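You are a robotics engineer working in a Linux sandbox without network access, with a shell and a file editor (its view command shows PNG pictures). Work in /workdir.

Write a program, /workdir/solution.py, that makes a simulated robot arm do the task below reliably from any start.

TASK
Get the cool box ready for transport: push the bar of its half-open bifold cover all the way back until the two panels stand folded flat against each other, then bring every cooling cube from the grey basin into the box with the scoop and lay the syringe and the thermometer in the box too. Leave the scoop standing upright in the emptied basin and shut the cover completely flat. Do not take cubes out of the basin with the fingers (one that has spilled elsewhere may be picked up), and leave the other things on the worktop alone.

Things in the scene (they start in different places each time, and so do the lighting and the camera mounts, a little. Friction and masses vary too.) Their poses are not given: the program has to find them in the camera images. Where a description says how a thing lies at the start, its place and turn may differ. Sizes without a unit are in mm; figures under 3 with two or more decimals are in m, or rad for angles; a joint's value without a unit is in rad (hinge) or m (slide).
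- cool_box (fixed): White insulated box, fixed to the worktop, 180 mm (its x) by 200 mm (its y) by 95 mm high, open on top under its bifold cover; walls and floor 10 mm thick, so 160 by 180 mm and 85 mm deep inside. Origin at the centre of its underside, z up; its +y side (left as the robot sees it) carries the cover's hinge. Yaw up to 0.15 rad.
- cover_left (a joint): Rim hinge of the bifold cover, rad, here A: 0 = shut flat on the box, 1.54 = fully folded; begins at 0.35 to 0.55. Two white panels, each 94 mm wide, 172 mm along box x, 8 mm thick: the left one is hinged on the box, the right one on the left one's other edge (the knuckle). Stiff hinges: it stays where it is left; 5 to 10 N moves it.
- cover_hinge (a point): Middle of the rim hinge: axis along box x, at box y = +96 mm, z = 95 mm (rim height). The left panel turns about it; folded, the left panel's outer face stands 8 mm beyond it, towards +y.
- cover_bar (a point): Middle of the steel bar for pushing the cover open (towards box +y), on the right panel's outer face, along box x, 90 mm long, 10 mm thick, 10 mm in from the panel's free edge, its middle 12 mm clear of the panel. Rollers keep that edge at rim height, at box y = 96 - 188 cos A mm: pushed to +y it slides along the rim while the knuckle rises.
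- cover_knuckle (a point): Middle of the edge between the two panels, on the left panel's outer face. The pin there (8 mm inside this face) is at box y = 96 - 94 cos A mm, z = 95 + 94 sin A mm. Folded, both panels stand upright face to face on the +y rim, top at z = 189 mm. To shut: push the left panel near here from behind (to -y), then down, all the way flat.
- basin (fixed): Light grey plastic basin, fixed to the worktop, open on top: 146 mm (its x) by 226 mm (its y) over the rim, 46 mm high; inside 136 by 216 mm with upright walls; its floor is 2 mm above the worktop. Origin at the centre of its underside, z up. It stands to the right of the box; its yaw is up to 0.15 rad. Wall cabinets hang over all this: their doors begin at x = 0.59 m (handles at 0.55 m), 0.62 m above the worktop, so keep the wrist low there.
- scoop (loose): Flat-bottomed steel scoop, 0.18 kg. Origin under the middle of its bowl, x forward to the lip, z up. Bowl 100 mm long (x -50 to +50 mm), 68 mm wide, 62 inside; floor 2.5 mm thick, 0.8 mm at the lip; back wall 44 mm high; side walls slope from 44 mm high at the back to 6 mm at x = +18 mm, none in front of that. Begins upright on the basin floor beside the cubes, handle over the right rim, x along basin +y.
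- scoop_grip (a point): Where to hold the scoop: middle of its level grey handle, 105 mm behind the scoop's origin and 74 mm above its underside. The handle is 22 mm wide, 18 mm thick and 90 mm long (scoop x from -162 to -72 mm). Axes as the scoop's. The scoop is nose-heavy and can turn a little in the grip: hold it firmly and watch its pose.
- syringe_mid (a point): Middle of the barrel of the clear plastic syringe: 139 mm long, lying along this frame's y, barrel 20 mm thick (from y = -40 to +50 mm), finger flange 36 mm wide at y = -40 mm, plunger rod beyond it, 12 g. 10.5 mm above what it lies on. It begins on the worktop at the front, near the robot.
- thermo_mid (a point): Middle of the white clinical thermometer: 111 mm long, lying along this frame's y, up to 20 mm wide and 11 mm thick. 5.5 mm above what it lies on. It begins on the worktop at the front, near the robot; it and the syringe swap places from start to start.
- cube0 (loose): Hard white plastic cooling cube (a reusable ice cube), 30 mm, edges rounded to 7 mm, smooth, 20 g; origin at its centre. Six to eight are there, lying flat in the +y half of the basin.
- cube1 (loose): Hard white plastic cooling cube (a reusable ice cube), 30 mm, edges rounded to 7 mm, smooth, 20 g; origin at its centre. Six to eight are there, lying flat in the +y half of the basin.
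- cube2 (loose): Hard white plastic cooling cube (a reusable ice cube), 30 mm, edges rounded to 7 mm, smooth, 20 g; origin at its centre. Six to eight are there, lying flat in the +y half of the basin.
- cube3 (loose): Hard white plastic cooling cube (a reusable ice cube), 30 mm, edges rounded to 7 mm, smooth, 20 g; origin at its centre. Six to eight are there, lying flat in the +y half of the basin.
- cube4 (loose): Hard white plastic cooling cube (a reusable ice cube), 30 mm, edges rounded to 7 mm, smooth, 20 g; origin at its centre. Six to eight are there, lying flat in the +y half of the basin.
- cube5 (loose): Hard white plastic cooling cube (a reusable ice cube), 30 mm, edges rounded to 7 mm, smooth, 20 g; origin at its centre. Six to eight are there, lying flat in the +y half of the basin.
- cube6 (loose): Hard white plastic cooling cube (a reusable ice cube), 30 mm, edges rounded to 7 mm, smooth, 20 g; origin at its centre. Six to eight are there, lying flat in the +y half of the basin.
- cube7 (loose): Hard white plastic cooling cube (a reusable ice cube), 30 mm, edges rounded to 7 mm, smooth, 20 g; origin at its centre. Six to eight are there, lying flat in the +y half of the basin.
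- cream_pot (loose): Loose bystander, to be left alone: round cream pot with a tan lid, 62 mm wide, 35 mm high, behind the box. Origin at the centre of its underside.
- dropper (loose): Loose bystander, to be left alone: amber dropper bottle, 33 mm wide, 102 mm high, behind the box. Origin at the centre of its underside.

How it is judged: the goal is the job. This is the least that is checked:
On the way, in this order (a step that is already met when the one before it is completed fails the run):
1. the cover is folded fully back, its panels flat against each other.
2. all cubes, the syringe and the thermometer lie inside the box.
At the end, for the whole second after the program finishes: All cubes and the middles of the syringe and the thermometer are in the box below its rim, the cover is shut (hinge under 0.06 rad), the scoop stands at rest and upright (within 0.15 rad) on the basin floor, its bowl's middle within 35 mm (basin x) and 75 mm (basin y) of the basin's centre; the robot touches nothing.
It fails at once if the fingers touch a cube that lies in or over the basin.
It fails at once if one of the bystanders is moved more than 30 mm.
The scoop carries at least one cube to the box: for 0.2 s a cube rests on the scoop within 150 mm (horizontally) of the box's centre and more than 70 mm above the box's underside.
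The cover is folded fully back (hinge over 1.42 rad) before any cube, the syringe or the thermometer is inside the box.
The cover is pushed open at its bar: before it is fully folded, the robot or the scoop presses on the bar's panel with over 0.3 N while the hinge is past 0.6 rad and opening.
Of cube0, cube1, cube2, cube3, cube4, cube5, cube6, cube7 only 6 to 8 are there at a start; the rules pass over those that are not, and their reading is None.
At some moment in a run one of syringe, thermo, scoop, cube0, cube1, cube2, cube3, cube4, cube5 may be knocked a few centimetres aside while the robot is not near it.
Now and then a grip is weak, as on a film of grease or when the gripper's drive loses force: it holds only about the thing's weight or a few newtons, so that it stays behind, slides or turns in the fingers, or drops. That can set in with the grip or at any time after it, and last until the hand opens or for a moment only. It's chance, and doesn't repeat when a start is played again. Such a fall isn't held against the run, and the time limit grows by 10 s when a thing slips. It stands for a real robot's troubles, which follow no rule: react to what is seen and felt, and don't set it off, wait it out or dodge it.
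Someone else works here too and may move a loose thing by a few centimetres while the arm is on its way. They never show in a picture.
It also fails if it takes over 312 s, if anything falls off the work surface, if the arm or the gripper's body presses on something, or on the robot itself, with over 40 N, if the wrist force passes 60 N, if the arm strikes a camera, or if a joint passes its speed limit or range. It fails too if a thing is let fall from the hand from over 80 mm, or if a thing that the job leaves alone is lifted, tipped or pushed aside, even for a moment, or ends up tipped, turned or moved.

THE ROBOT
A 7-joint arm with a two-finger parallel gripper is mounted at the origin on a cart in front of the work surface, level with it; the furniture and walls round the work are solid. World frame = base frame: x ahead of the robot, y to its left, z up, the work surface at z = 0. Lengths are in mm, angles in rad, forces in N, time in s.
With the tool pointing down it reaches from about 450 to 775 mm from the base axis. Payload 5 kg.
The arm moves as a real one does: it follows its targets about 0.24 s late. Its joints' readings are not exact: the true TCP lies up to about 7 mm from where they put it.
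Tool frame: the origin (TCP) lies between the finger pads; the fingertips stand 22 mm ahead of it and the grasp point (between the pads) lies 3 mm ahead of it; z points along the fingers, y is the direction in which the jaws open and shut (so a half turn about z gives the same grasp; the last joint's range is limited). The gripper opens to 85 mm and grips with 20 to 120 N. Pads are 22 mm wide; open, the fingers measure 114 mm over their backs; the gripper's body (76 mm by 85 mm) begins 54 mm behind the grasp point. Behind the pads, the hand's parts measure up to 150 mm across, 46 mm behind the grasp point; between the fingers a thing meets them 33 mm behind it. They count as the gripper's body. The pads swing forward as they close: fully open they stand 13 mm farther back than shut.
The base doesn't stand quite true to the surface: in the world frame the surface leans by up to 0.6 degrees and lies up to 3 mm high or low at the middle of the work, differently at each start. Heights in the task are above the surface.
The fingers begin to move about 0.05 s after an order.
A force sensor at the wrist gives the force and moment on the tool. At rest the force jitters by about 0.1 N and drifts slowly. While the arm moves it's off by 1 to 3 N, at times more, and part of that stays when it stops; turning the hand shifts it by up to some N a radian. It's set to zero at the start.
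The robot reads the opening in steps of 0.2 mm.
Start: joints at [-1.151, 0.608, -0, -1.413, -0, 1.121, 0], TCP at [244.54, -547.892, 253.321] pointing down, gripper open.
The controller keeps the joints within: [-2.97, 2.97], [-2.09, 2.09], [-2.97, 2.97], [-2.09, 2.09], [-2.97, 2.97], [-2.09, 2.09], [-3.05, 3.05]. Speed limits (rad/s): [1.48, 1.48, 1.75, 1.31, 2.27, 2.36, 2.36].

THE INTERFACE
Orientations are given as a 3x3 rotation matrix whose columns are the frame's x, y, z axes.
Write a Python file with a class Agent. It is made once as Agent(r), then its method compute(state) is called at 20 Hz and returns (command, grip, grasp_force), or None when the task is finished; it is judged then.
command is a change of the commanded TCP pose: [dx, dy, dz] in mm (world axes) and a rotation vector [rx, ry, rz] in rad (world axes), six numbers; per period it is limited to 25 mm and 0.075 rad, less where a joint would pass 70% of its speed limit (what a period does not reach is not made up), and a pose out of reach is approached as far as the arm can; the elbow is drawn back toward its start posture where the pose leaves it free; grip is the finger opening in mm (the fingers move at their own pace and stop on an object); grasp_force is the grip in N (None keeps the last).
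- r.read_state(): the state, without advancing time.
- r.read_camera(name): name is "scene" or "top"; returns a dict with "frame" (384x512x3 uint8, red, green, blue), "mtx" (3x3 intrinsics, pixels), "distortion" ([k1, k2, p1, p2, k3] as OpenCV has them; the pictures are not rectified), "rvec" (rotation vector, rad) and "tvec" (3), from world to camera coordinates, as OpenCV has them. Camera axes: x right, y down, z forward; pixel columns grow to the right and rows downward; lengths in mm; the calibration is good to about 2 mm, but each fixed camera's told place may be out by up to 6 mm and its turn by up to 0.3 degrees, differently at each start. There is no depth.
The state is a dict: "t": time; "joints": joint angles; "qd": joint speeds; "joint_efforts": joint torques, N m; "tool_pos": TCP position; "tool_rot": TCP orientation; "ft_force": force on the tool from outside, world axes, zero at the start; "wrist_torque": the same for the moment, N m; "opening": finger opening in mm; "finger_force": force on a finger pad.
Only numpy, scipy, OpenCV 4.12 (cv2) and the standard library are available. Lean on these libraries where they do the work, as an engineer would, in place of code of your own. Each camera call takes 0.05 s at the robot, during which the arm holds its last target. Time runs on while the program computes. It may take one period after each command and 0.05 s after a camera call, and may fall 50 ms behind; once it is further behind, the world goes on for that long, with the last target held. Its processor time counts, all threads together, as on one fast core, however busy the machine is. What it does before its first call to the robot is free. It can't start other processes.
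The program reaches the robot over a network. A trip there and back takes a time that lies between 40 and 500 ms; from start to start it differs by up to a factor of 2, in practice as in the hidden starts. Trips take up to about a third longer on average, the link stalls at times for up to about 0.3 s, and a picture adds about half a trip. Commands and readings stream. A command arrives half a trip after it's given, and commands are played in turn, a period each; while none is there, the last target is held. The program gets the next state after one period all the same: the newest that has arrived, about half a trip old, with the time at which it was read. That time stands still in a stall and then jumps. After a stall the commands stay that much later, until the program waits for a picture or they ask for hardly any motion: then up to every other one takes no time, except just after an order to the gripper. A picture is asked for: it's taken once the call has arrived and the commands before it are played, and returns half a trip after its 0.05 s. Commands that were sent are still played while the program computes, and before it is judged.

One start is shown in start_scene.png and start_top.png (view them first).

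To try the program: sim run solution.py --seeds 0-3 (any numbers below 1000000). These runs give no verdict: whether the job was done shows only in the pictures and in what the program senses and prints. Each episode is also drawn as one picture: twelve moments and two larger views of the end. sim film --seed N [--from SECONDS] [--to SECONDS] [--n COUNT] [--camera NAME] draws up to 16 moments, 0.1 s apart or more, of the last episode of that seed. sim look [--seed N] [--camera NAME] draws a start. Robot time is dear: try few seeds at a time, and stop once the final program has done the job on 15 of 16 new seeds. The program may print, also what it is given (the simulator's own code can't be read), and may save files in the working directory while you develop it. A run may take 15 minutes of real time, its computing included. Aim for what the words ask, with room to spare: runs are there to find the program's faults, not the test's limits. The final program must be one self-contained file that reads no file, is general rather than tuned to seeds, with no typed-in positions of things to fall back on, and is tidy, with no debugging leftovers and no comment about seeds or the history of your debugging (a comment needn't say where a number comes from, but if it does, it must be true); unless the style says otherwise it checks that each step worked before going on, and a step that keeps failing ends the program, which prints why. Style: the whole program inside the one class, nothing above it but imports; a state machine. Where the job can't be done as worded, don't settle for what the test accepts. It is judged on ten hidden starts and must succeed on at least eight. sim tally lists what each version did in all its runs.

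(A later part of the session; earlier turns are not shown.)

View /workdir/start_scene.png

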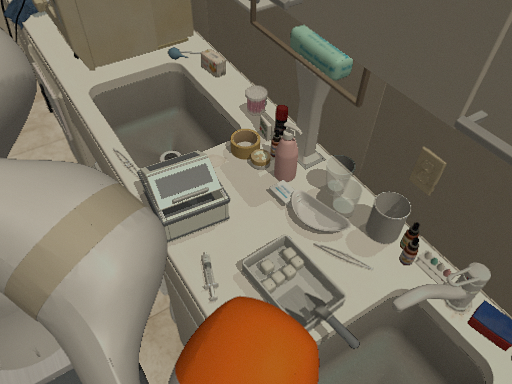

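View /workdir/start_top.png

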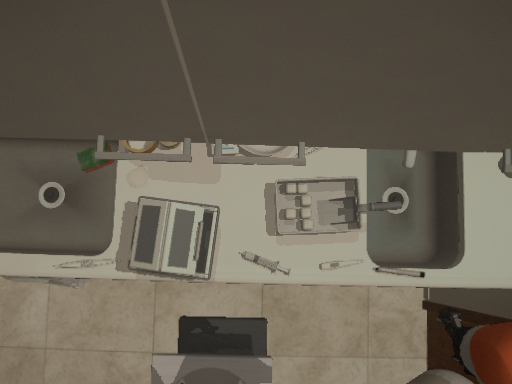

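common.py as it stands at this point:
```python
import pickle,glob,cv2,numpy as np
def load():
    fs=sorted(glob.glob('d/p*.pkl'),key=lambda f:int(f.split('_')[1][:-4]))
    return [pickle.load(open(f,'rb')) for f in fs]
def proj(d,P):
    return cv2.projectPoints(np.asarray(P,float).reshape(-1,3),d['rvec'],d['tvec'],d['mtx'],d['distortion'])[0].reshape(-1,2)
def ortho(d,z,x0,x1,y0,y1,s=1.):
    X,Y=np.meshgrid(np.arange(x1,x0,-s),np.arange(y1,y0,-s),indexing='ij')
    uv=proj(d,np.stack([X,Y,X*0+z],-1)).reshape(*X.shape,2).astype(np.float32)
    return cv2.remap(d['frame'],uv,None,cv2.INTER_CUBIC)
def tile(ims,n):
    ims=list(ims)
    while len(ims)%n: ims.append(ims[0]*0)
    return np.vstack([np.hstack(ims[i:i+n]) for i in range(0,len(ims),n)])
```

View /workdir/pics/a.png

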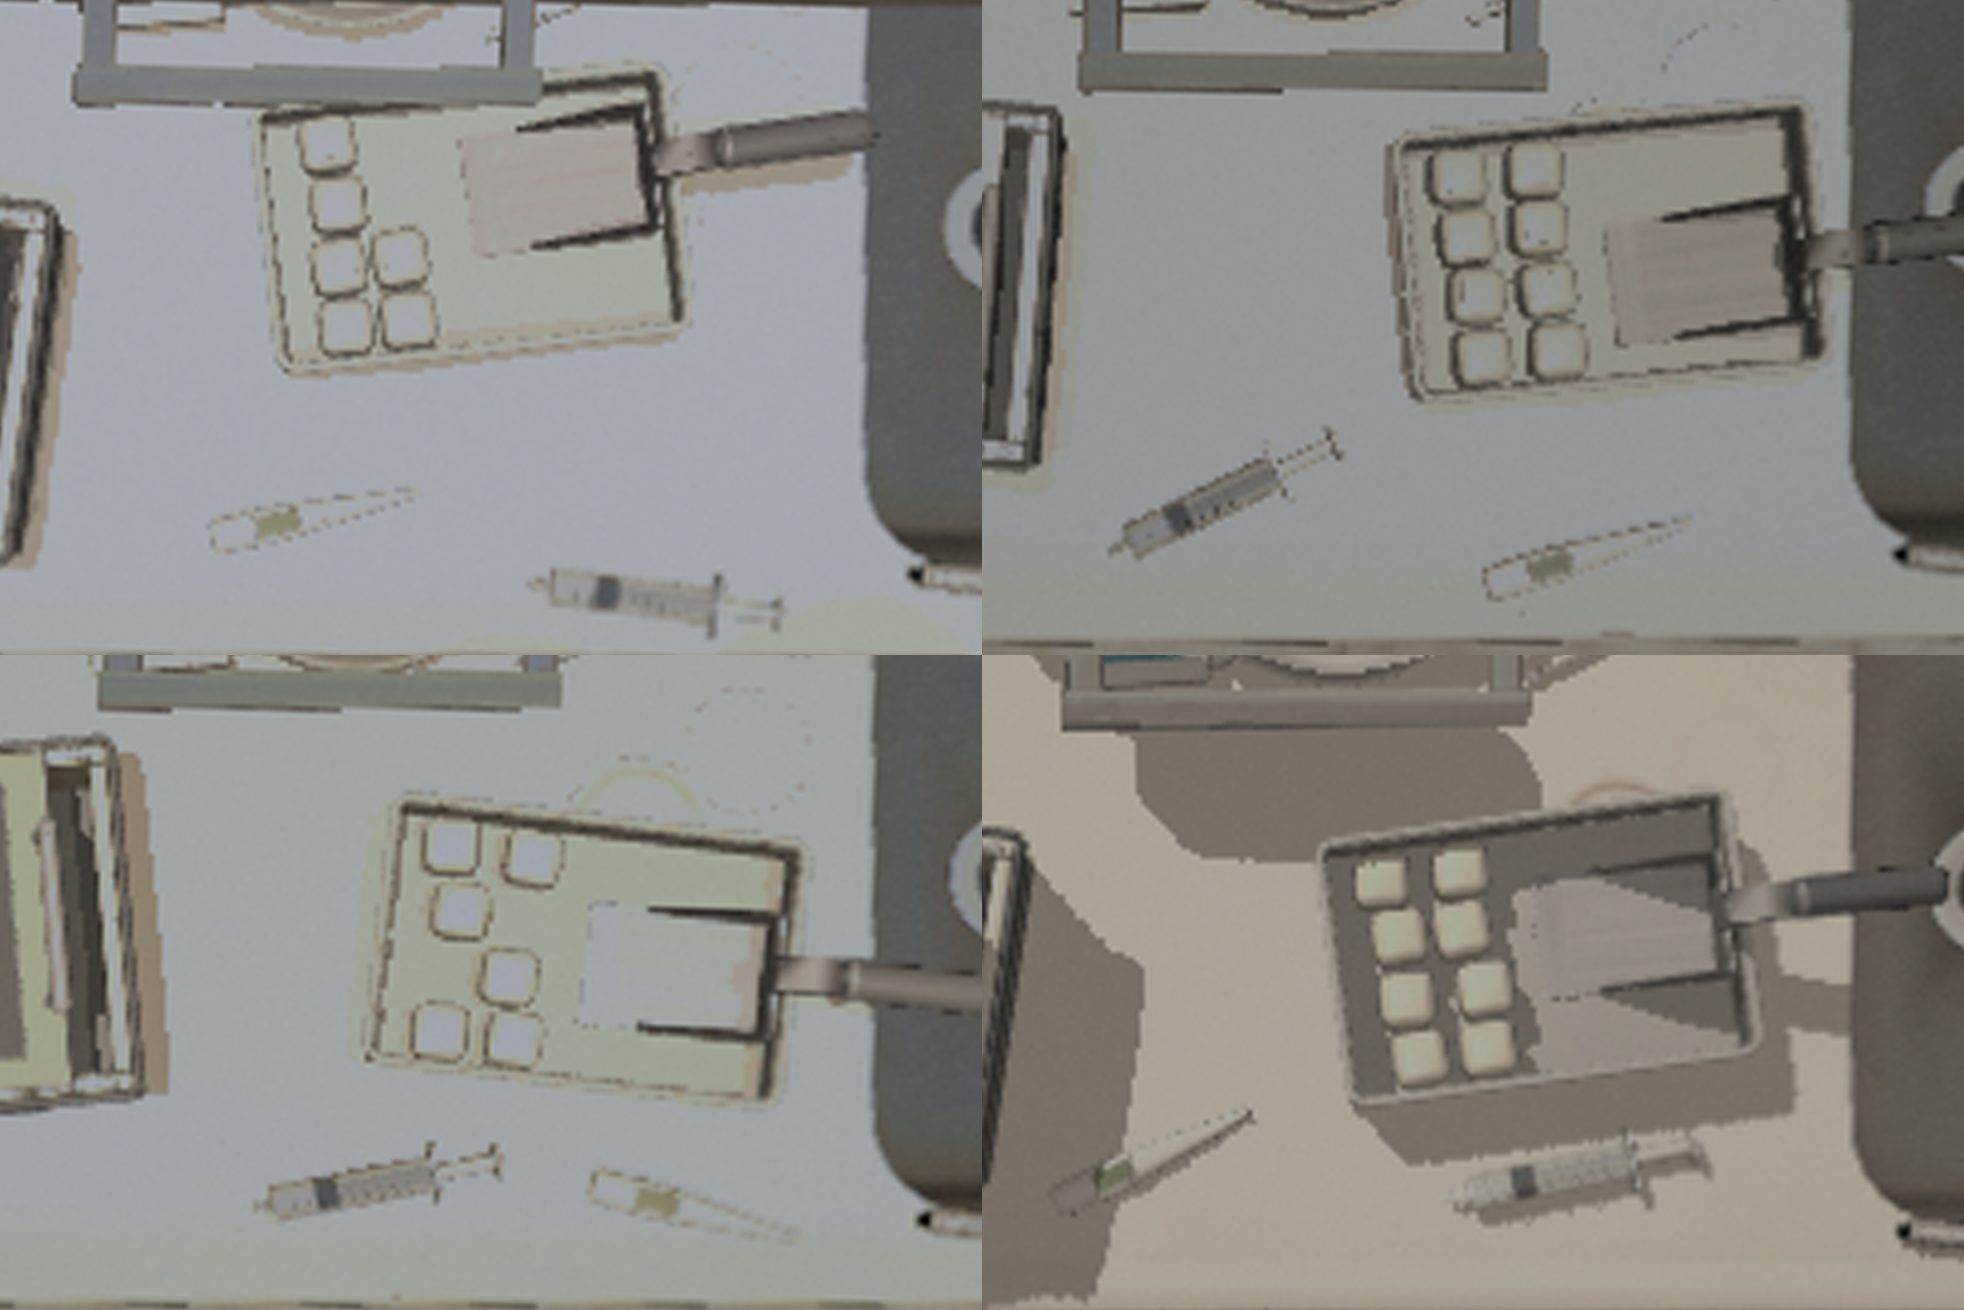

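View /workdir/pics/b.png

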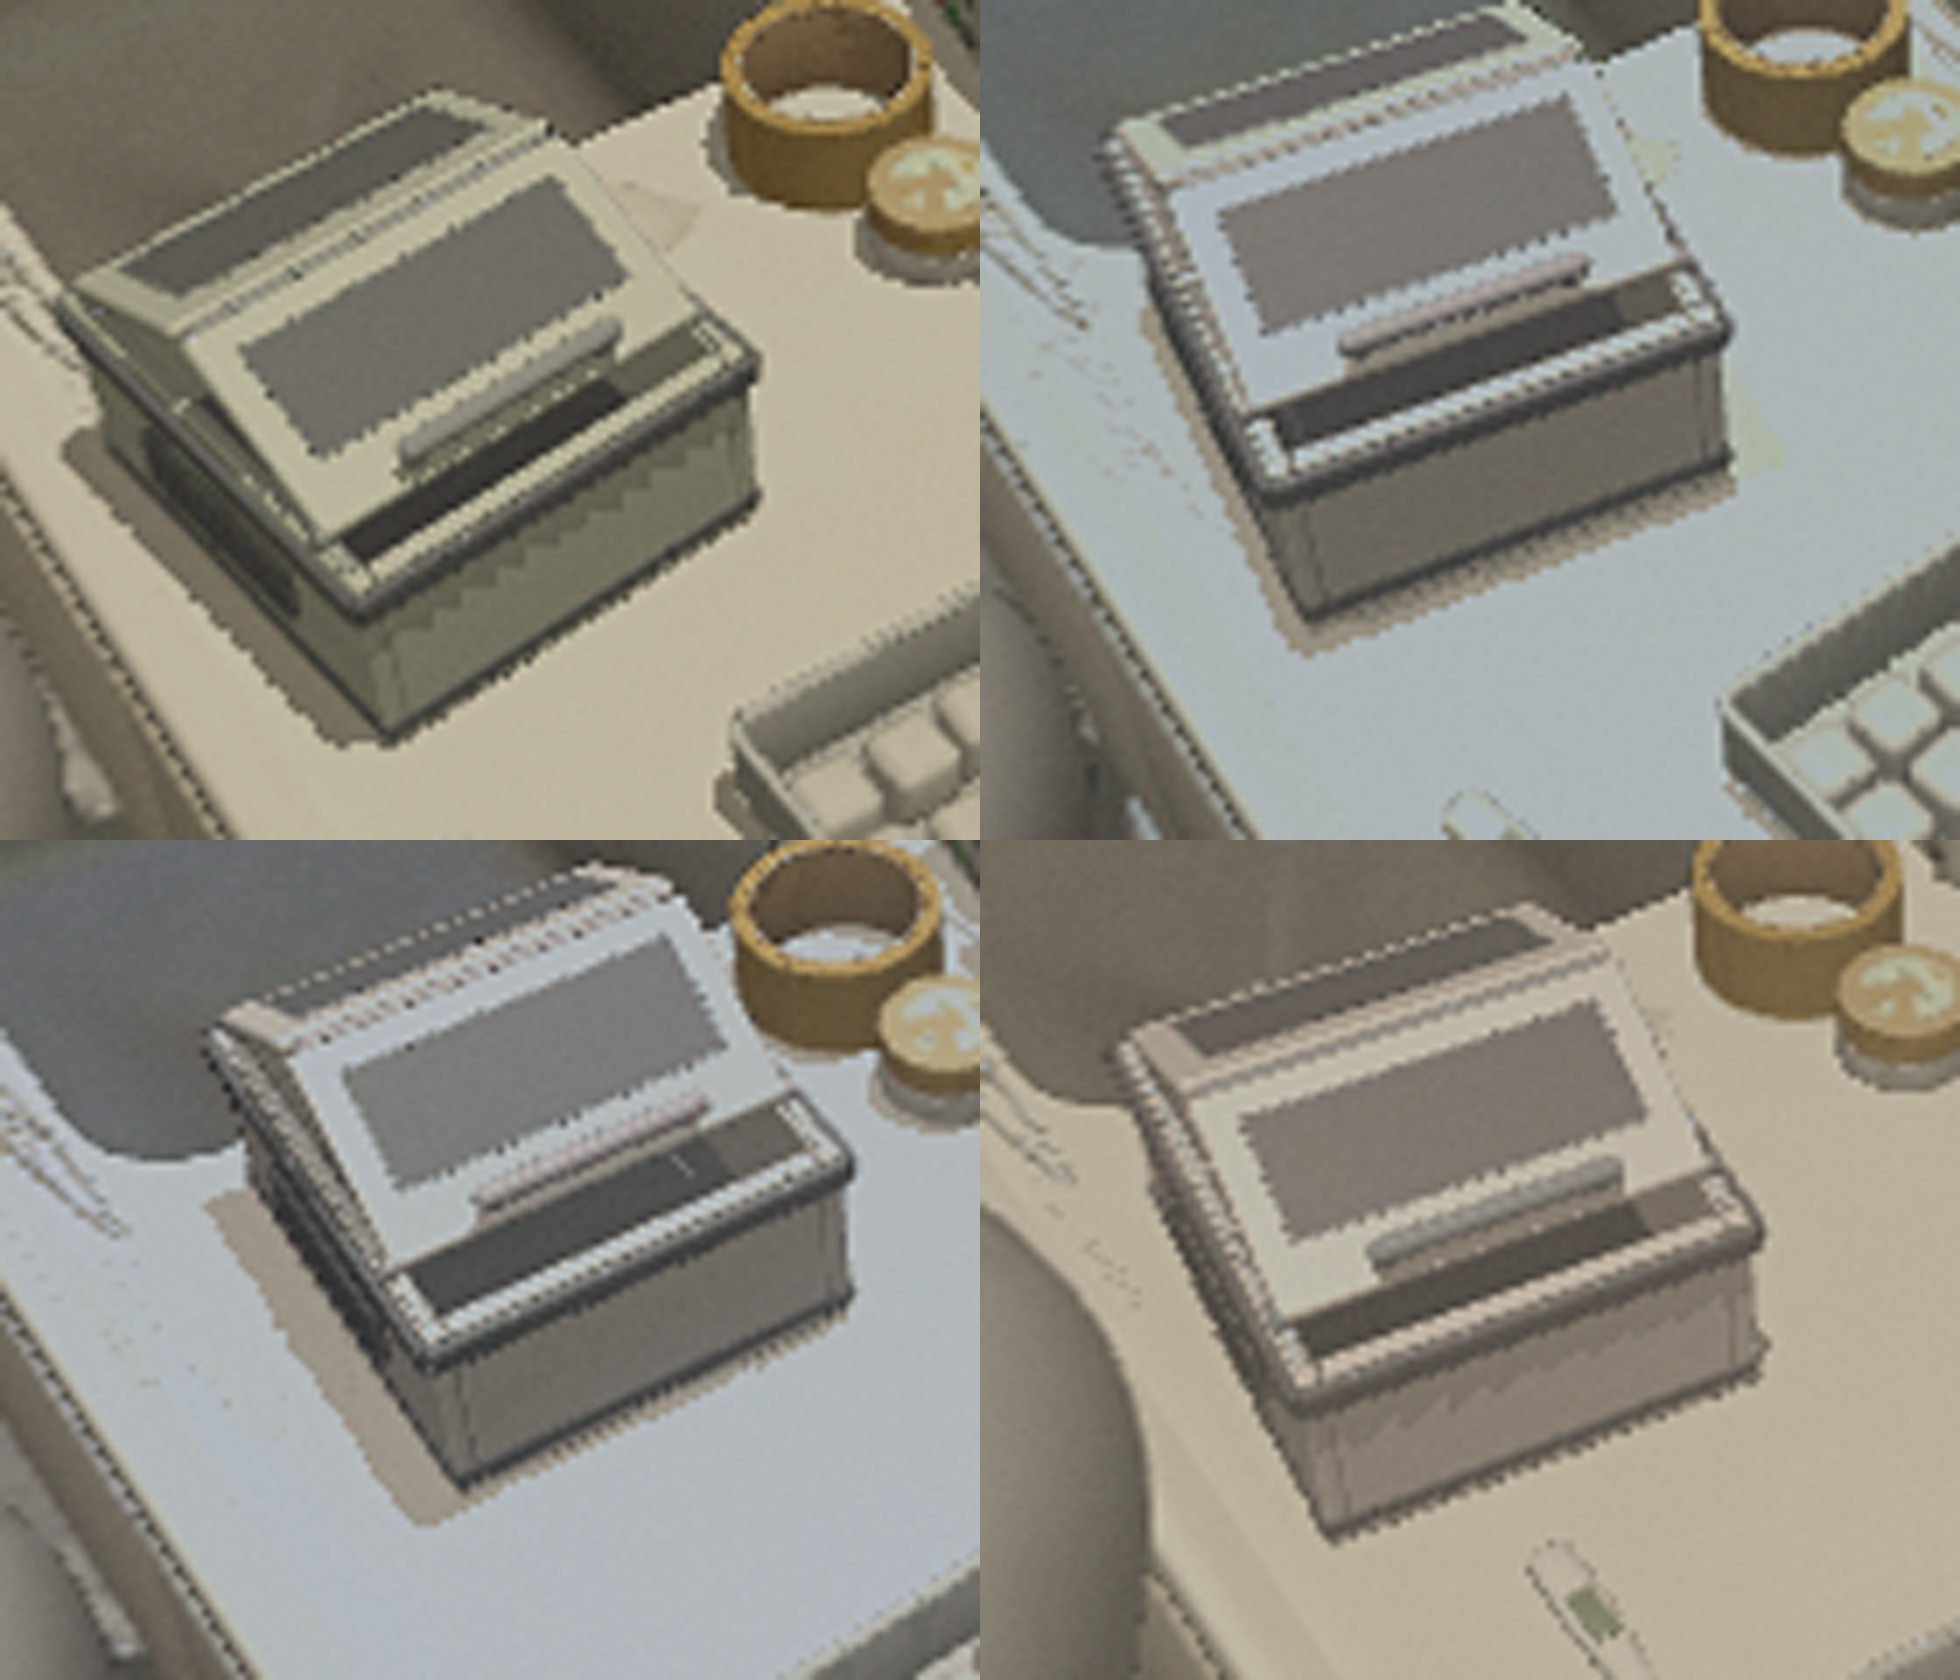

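```bash
cd /workdir; cat > eng.py <<'E'
from common import *
import time
def mkview(d):
    g=np.log(d['frame'].astype(np.float32).mean(2)+10)
    R=cv2.Rodrigues(d['rvec'])[0]
    return dict(frame=d['frame'],fine=cv2.GaussianBlur(g,(0,0),.6),coarse=cv2.GaussianBlur(g,(0,0),1.3),R=R,t=d['tvec'],K=d['mtx'],k=d['distortion'],eye=-R.T@d['tvec'])
def project(v,P):
    c=P.astype(np.float32)@v['R'].T.astype(np.float32)+v['t'].astype(np.float32)
    x,y=c[...,0]/c[...,2],c[...,1]/c[...,2]
    f=1+np.float32(v['k'][0])*(x*x+y*y); K=v['K'].astype(np.float32)
    return x*f*K[0,0]+K[0,2],y*f*K[1,1]+K[1,2]
def sample(v,P,l='fine'):
    u,w=project(v,P)
    return cv2.remap(v[l],u,w,cv2.INTER_LINEAR,borderMode=cv2.BORDER_REPLICATE)
def edge(a,b,n,step=8,off=None):
    a,b,n=map(lambda q:np.array(q,float),(a,b,n))
    k=max(1,int(np.linalg.norm(b-a)/step))
    p=a+np.outer((np.arange(k)+.5)/k,b-a)
    return np.stack([p+n,p-n],1)
def place(M,q):
    c,s=np.cos(q[:,2:3]),np.sin(q[:,2:3]); M=M.reshape(M.shape[:-3]+(-1,3))
    x,y,z=M[...,0],M[...,1],M[...,2]
    return np.stack([q[:,:1]+c*x-s*y,q[:,1:2]+s*x+c*y,z+0*c],-1)
def score(v,P,l='fine',s=.3):
    a=sample(v,P,l); return np.tanh((a[:,0::2]-a[:,1::2])/s).mean(1)
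def cem(f,q,sd,n=120,it=10):
    rng=np.random.default_rng(0); q=np.array(q,float); sd=np.array(sd,float)
    for i in range(it):
        Q=q+sd*rng.standard_normal((n,len(q))); s=f(Q); e=Q[np.argsort(-s)[:n//8]]
        sd=.3*sd+.7*np.sqrt(((e-q)**2).mean(0)); q=e.mean(0)
    return q,float(f(q[None])[0])
def boxmodel(A,g=(68,15,75,22,72,8),d=2.5,step=10):
    w,a1,b1,a2,b2,h=g; c,s=np.cos(A),np.sin(A); X=np.array([1.,0,0]); E=[]
    H=np.array([0,96,95.]); u=np.array([0,-c,s]); v=np.array([0,-c,-s])
    for o,e,a,b in ((H+h*np.array([0,s,c]),u,a1,b1),(H+94*u+h*np.array([0,-s,c]),v,a2,b2)):
        for k,t in ((-1,a),(1,b)):
            E.append(edge(o+t*e-60*X,o+t*e+60*X,k*d*e,step))
            p=o+(a+b)/2*e+k*w*X
            E.append(edge(p-25*e,p+25*e,k*d*X,step))
    E.append(edge((-75,-90,95),(75,-90,95),(0,-d,0),step))
    return np.concatenate(E)
def basinmodel(eye,step=8):
    E=[]
    for ax,h,l in ((0,70.5,105),(1,110.5,65)):
        for k in (-1,1):
            n=np.eye(3)[ax]; t=np.eye(3)[1-ax]; c=n*k*h+[0,0,46]
            side=np.sign(eye[ax]-k*h); wide=abs(eye[ax]-k*h)*44/eye[2]
            d=2.5+np.clip(wide/2,1,2.5)
            E.append(edge(c-l*t+side*n*d/2,c+l*t+side*n*d/2,-side*n*d/2,step))
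            if wide<12:
                f=c+side*n*(2.5+wide+2.5); g=c+side*n*(2.5+wide-min(wide/2,2.5))
                E.append(edge((f+g)/2-l*t,(f+g)/2+l*t,(f-g)/2,step*2))
    return np.concatenate(E)
def grid(*ax): return np.stack(np.meshgrid(*ax,indexing='ij'),-1).reshape(-1,len(ax))
def chunk(f,Q): return np.concatenate([f(Q[i:i+3000]) for i in range(0,len(Q),3000)])
def draw(v,Ps,roi,z=5):
    x0,y0,x1,y1=roi
    im=cv2.resize(v['frame'][y0:y1,x0:x1,::-1],None,fx=z,fy=z,interpolation=cv2.INTER_CUBIC)
    for P in Ps:
        u,w=project(v,P.reshape(-1,3))
        for i,(a,b) in enumerate(zip(u,w)): cv2.circle(im,(int((a-x0+.5)*z),int((b-y0+.5)*z)),1,(0,0,255) if i%2 else (0,255,0),-1)
    return im
E
cat > t1.py <<'E'
from eng import *
D=load(); G=[]; res=[]
for i,o in enumerate(D):
    T,S=mkview(o['top']),mkview(o['scene']); t=time.time()
    Q=grid(np.arange(380,700,6.),np.arange(-50,350,6.),np.arange(-.15,.16,.05))
    M=boxmodel(.45,d=5,step=20); s=chunk(lambda q:score(T,place(M,q),'coarse'),Q); q=Q[s.argmax()]
    def f(Q):
        M=np.stack([boxmodel(a[3],a[6:]) for a in Q]); P=place(M,Q)
        return score(T,P)+score(S,P+np.c_[Q[:,4:6],Q[:,0]*0][:,None])
    q,sc=cem(f,[*q,.45,0,0,68,15,75,22,72,8],[4,4,.03,.05,6,6,3,4,4,4,4,0],n=200,it=25)
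    print(i,np.round(q,2),round(sc,2),round(s.max(),2)); res.append(q)
print(np.median(res,0),np.std(res,0))
E
python3 t1.py
```

```text
Traceback (most recent call last):
  File "/workdir/t1.py", line 10, in <module>
    q,sc=cem(f,[*q,.45,0,0,68,15,75,22,72,8],[4,4,.03,.05,6,6,3,4,4,4,4,0],n=200,it=25)
         ~~~^^^^^^^^^^^^^^^^^^^^^^^^^^^^^^^^^^^^^^^^^^^^^^^^^^^^^^^^^^^^^^^^^^^^^^^^^^^
  File "/workdir/eng.py", line 29, in cem
    Q=q+sd*rng.standard_normal((n,len(q))); s=f(Q); e=Q[np.argsort(-s)[:n//8]]
                                              ~^^^
  File "/workdir/t1.py", line 8, in f
    M=np.stack([boxmodel(a[3],a[6:]) for a in Q]); P=place(M,Q)
ValueError: all input arrays must have the same shape
```

```bash
cd /workdir; export OMP_NUM_THREADS=1; sed -i 's|int(np.linalg.norm(b-a)/step))|int(np.linalg.norm(b-a)/step+.01))|' eng.py; python3 t1.py
```

```text
0 [ 4.8156e+02  1.3655e+02  1.3000e-01  4.3000e-01  6.3200e+00 -7.0600e+00
  7.0620e+01  1.5520e+01  7.5650e+01  1.6040e+01  6.7870e+01  8.0000e+00] 1.58 0.81
1 [ 5.0950e+02  1.2318e+02 -1.5000e-01  5.3000e-01 -1.7900e+00  7.5800e+00
  7.1200e+01  1.3240e+01  7.4140e+01  1.5460e+01  6.7360e+01  8.0000e+00] 1.54 0.76
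2 [ 5.1213e+02  1.0560e+02 -1.3000e-01  4.7000e-01 -6.7800e+00  4.4100e+00
  7.1070e+01  1.4210e+01  7.4740e+01  1.5560e+01  6.7070e+01  8.0000e+00] 1.6 0.76
3 [ 5.1398e+02  1.2491e+02  2.0000e-02  3.7000e-01 -1.4000e+00 -4.7000e-01
  7.0480e+01  1.6590e+01  7.5390e+01  1.5470e+01  6.7020e+01  8.0000e+00] 1.53 0.8
4 [ 4.9964e+02  1.4642e+02 -1.3000e-01  4.9000e-01 -5.8000e-01  2.6400e+00
  7.0870e+01  1.6060e+01  7.5120e+01  1.5610e+01  6.7070e+01  8.0000e+00] 1.51 0.76
5 [ 4.5444e+02  1.0885e+02 -7.0000e-02  3.7000e-01 -1.4000e-01 -6.6000e-01
  7.0680e+01  1.5320e+01  7.5260e+01  1.5780e+01  6.7730e+01  8.0000e+00] 1.51 0.74
6 [ 5.4083e+02  1.4541e+02 -4.0000e-02  5.8000e-01  3.3700e+00  8.8700e+00
  7.0910e+01  1.3790e+01  7.4280e+01  1.5540e+01  6.7750e+01  8.0000e+00] 1.35 0.58
7 [ 5.4261e+02  1.3132e+02 -9.0000e-02  4.3000e-01 -2.1500e+00  2.1700e+00
  7.1050e+01  1.4590e+01  7.5400e+01  1.6040e+01  6.7570e+01  8.0000e+00] 1.61 0.83
8 [ 5.4012e+02  9.8750e+01  9.0000e-02  5.3000e-01  4.7900e+00 -5.1000e-01
  7.0770e+01  1.5110e+01  7.4050e+01  1.5200e+01  6.6940e+01  8.0000e+00] 1.34 0.56
9 [ 5.4279e+02  1.5238e+02  4.0000e-02  4.2000e-01 -8.7300e+00  4.4000e+00
  7.1080e+01  1.4610e+01  7.3170e+01  1.4660e+01  6.6600e+01  8.0000e+00] 1.39 0.76
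10 [ 4.9977e+02  1.1571e+02 -1.1000e-01  4.8000e-01  4.8300e+00  7.6700e+00
  7.1130e+01  1.3630e+01  7.4200e+01  1.5570e+01  6.7290e+01  8.0000e+00] 1.48 0.76
11 [ 5.1218e+02  1.5424e+02 -1.4000e-01  3.9000e-01 -1.6200e+00 -6.0000e+00
  7.0200e+01  1.6570e+01  7.4570e+01  1.5020e+01  6.6220e+01  8.0000e+00] 1.65 0.86
[ 5.12153924e+02  1.28114239e+02 -7.66317542e-02  4.53329762e-01
 -9.89308845e-01  2.40635438e+00  7.08902950e+01  1.48573867e+01
  7.46534735e+01  1.55470185e+01  6.71781264e+01  8.00000000e+00] [25.91242807 18.05796251  0.09160531  0.063459    4.39042236  4.89936623
  0.28870018  1.07348132  0.69966102  0.37707946  0.46983135  0.        ]
```

```bash
cd /workdir; export OMP_NUM_THREADS=1; cat > t2.py <<'E'
from eng import *
np.set_printoptions(suppress=True,precision=2)
D=load(); res=[]; ims=[]; A=[];B=[];C=[];ims2=[]
def loc(v,q,z,hx,hy,s=.5):
    P=grid(np.arange(hx,-hx-.01,-s),np.arange(hy,-hy-.01,-s),[z]); P=place(P[:,None],np.array([q[:3]])).reshape(int(2*hx/s)+1,-1,3)
    return sample(v,P)
for i,o in enumerate(D):
    T,S=mkview(o['top']),mkview(o['scene']); t=time.time()
    g=(71,15,75,15.5,67.2,8)
    Q=grid(np.arange(380,700,6.),np.arange(-50,350,6.),np.arange(-.15,.16,.05))
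    M=boxmodel(.45,g,d=5,step=20); s=chunk(lambda q:score(T,place(M,q),'coarse'),Q); q=Q[s.argmax()]
    def f(Q):
        M=np.stack([boxmodel(a[3],g) for a in Q]); P=place(M,Q)
        return score(T,P)+score(S,P+np.c_[Q[:,4:6],Q[:,0]*0][:,None])
    q,sc=cem(f,[*q,.45,0,0],[4,4,.03,.05,6,6],n=120,it=15)
    Q=grid(np.arange(400,720,3.),np.arange(-450,-50,3.),np.arange(-.15,.16,.03))
    M=basinmodel(T['eye']-[550,-230,0],16); s=chunk(lambda q:score(T,place(M,q),'fine'),Q); b=Q[s.argmax()]
    far=np.abs(Q[:,:2]-b[:2]).max(1)>12
    def eye(v): 
        c,s=np.cos(b[2]),np.sin(b[2]); e=v['eye']-[b[0],b[1],0]; return np.array([c*e[0]+s*e[1],-s*e[0]+c*e[1],e[2]])
    MT,MS=basinmodel(eye(T)),basinmodel(eye(S))
    bt,st=cem(lambda Q:score(T,place(MT,Q)),b,[2,2,.02])
    bs,ss=cem(lambda Q:score(S,place(MS,Q)),b+[*q[4:6],0],[3,3,.02])
    print(i,q,round(sc,2),'|',bt,round(st,2),np.round([s.max(),s[far].max()],2),bs-bt-[*q[4:6],0],round(ss,2),round(bs[2]-bt[2],3))
    ims.append(draw(T,[place(MT,bt[None])],(255,160,405,260),4)); ims2.append(draw(S,[place(MS,bs[None])],(215,210,365,350),4))
    A.append(loc(T,q,95,110,120)); B.append(loc(T,bt,46,110,120));C.append(loc(S,bs,46,110,120))
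    res.append((q,bt,bs))
pickle.dump(res,open('res.pkl','wb'))
cv2.imwrite('pics/a.png',np.vstack([tile(ims[:6],3),tile(ims2[:6],3)]))
m=np.hstack([np.mean(a,0) for a in (A,B,C)]); m=cv2.cvtColor(cv2.normalize(m,None,0,255,cv2.NORM_MINMAX).astype(np.uint8),cv2.COLOR_GRAY2BGR)
for k,(hx,hy) in enumerate(((90,100),(73,113),(73,113))): cv2.rectangle(m,(481*k+240-2*hy,220-2*hx),(481*k+240+2*hy,220+2*hx),(0,0,255))
cv2.imwrite('pics/b.png',cv2.resize(m,None,fx=1.4,fy=1.4))
E
python3 t2.py
```

View /workdir/pics/a.png

View /workdir/pics/b.png

```text
0 [481.54 136.27   0.13   0.43   6.5   -6.67] 1.58 | [ 572.36 -173.9     0.01] 0.47 [0.41 0.32] [ 0.68 -1.51  0.  ] 0.74 0.002
1 [509.59 123.8   -0.15   0.53  -1.92   7.2 ] 1.54 | [ 575.33 -234.45    0.01] 0.46 [0.37 0.31] [-1.8   5.36 -0.  ] 0.73 -0.0
2 [512.28 105.91  -0.13   0.47  -6.95   4.35] 1.6 | [ 567.43 -224.19   -0.07] 0.49 [0.47 0.43] [-2.01 -0.43  0.  ] 0.44 0.001
3 [514.17 124.1    0.02   0.38  -1.52  -0.49] 1.51 | [ 584.43 -204.75    0.08] 0.27 [0.21 0.21] [-1.05  3.58 -0.  ] 0.81 -0.003
4 [499.65 146.29  -0.13   0.49  -0.62   2.62] 1.51 | [ 575.98 -186.94    0.1 ] 0.37 [0.3  0.23] [ 4.4  -2.21  0.01] 0.81 0.007
5 [454.58 108.77  -0.07   0.37  -0.12  -0.46] 1.51 | [ 567.61 -223.35   -0.14] 0.41 [0.41 0.31] [ 1.89 -1.4   0.01] 0.8 0.006
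6 [540.61 145.94  -0.04   0.57   3.66   8.8 ] 1.34 | [ 529.39 -232.43    0.06] 0.42 [0.38 0.26] [-0.82 -2.8  -0.  ] 0.82 -0.004
7 [542.66 131.41  -0.09   0.42  -2.09   2.27] 1.61 | [ 558.84 -271.65    0.09] 0.48 [0.43 0.27] [-4.72 -3.24 -0.01] 0.57 -0.009
8 [540.15  98.9    0.09   0.54   4.57  -0.61] 1.34 | [ 534.2  -247.62   -0.12] 0.38 [0.35 0.25] [ 2.61  0.85 -0.  ] 0.57 -0.002
9 [542.74 152.68   0.04   0.43  -8.84   4.08] 1.38 | [ 513.79 -240.37   -0.13] 0.47 [0.46 0.34] [ 1.69 -2.05  0.01] 0.62 0.005
10 [499.97 116.15  -0.11   0.47   4.73   7.48] 1.47 | [ 560.27 -270.65   -0.03] 0.38 [0.34 0.29] [-0.44 -6.09  0.  ] 0.49 0.002
11 [512.17 153.76  -0.14   0.4   -0.79  -6.11] 1.63 | [ 535.43 -228.34    0.14] 0.42 [0.4  0.36] [ 2.46 -1.55  0.01] 0.65 0.005
```

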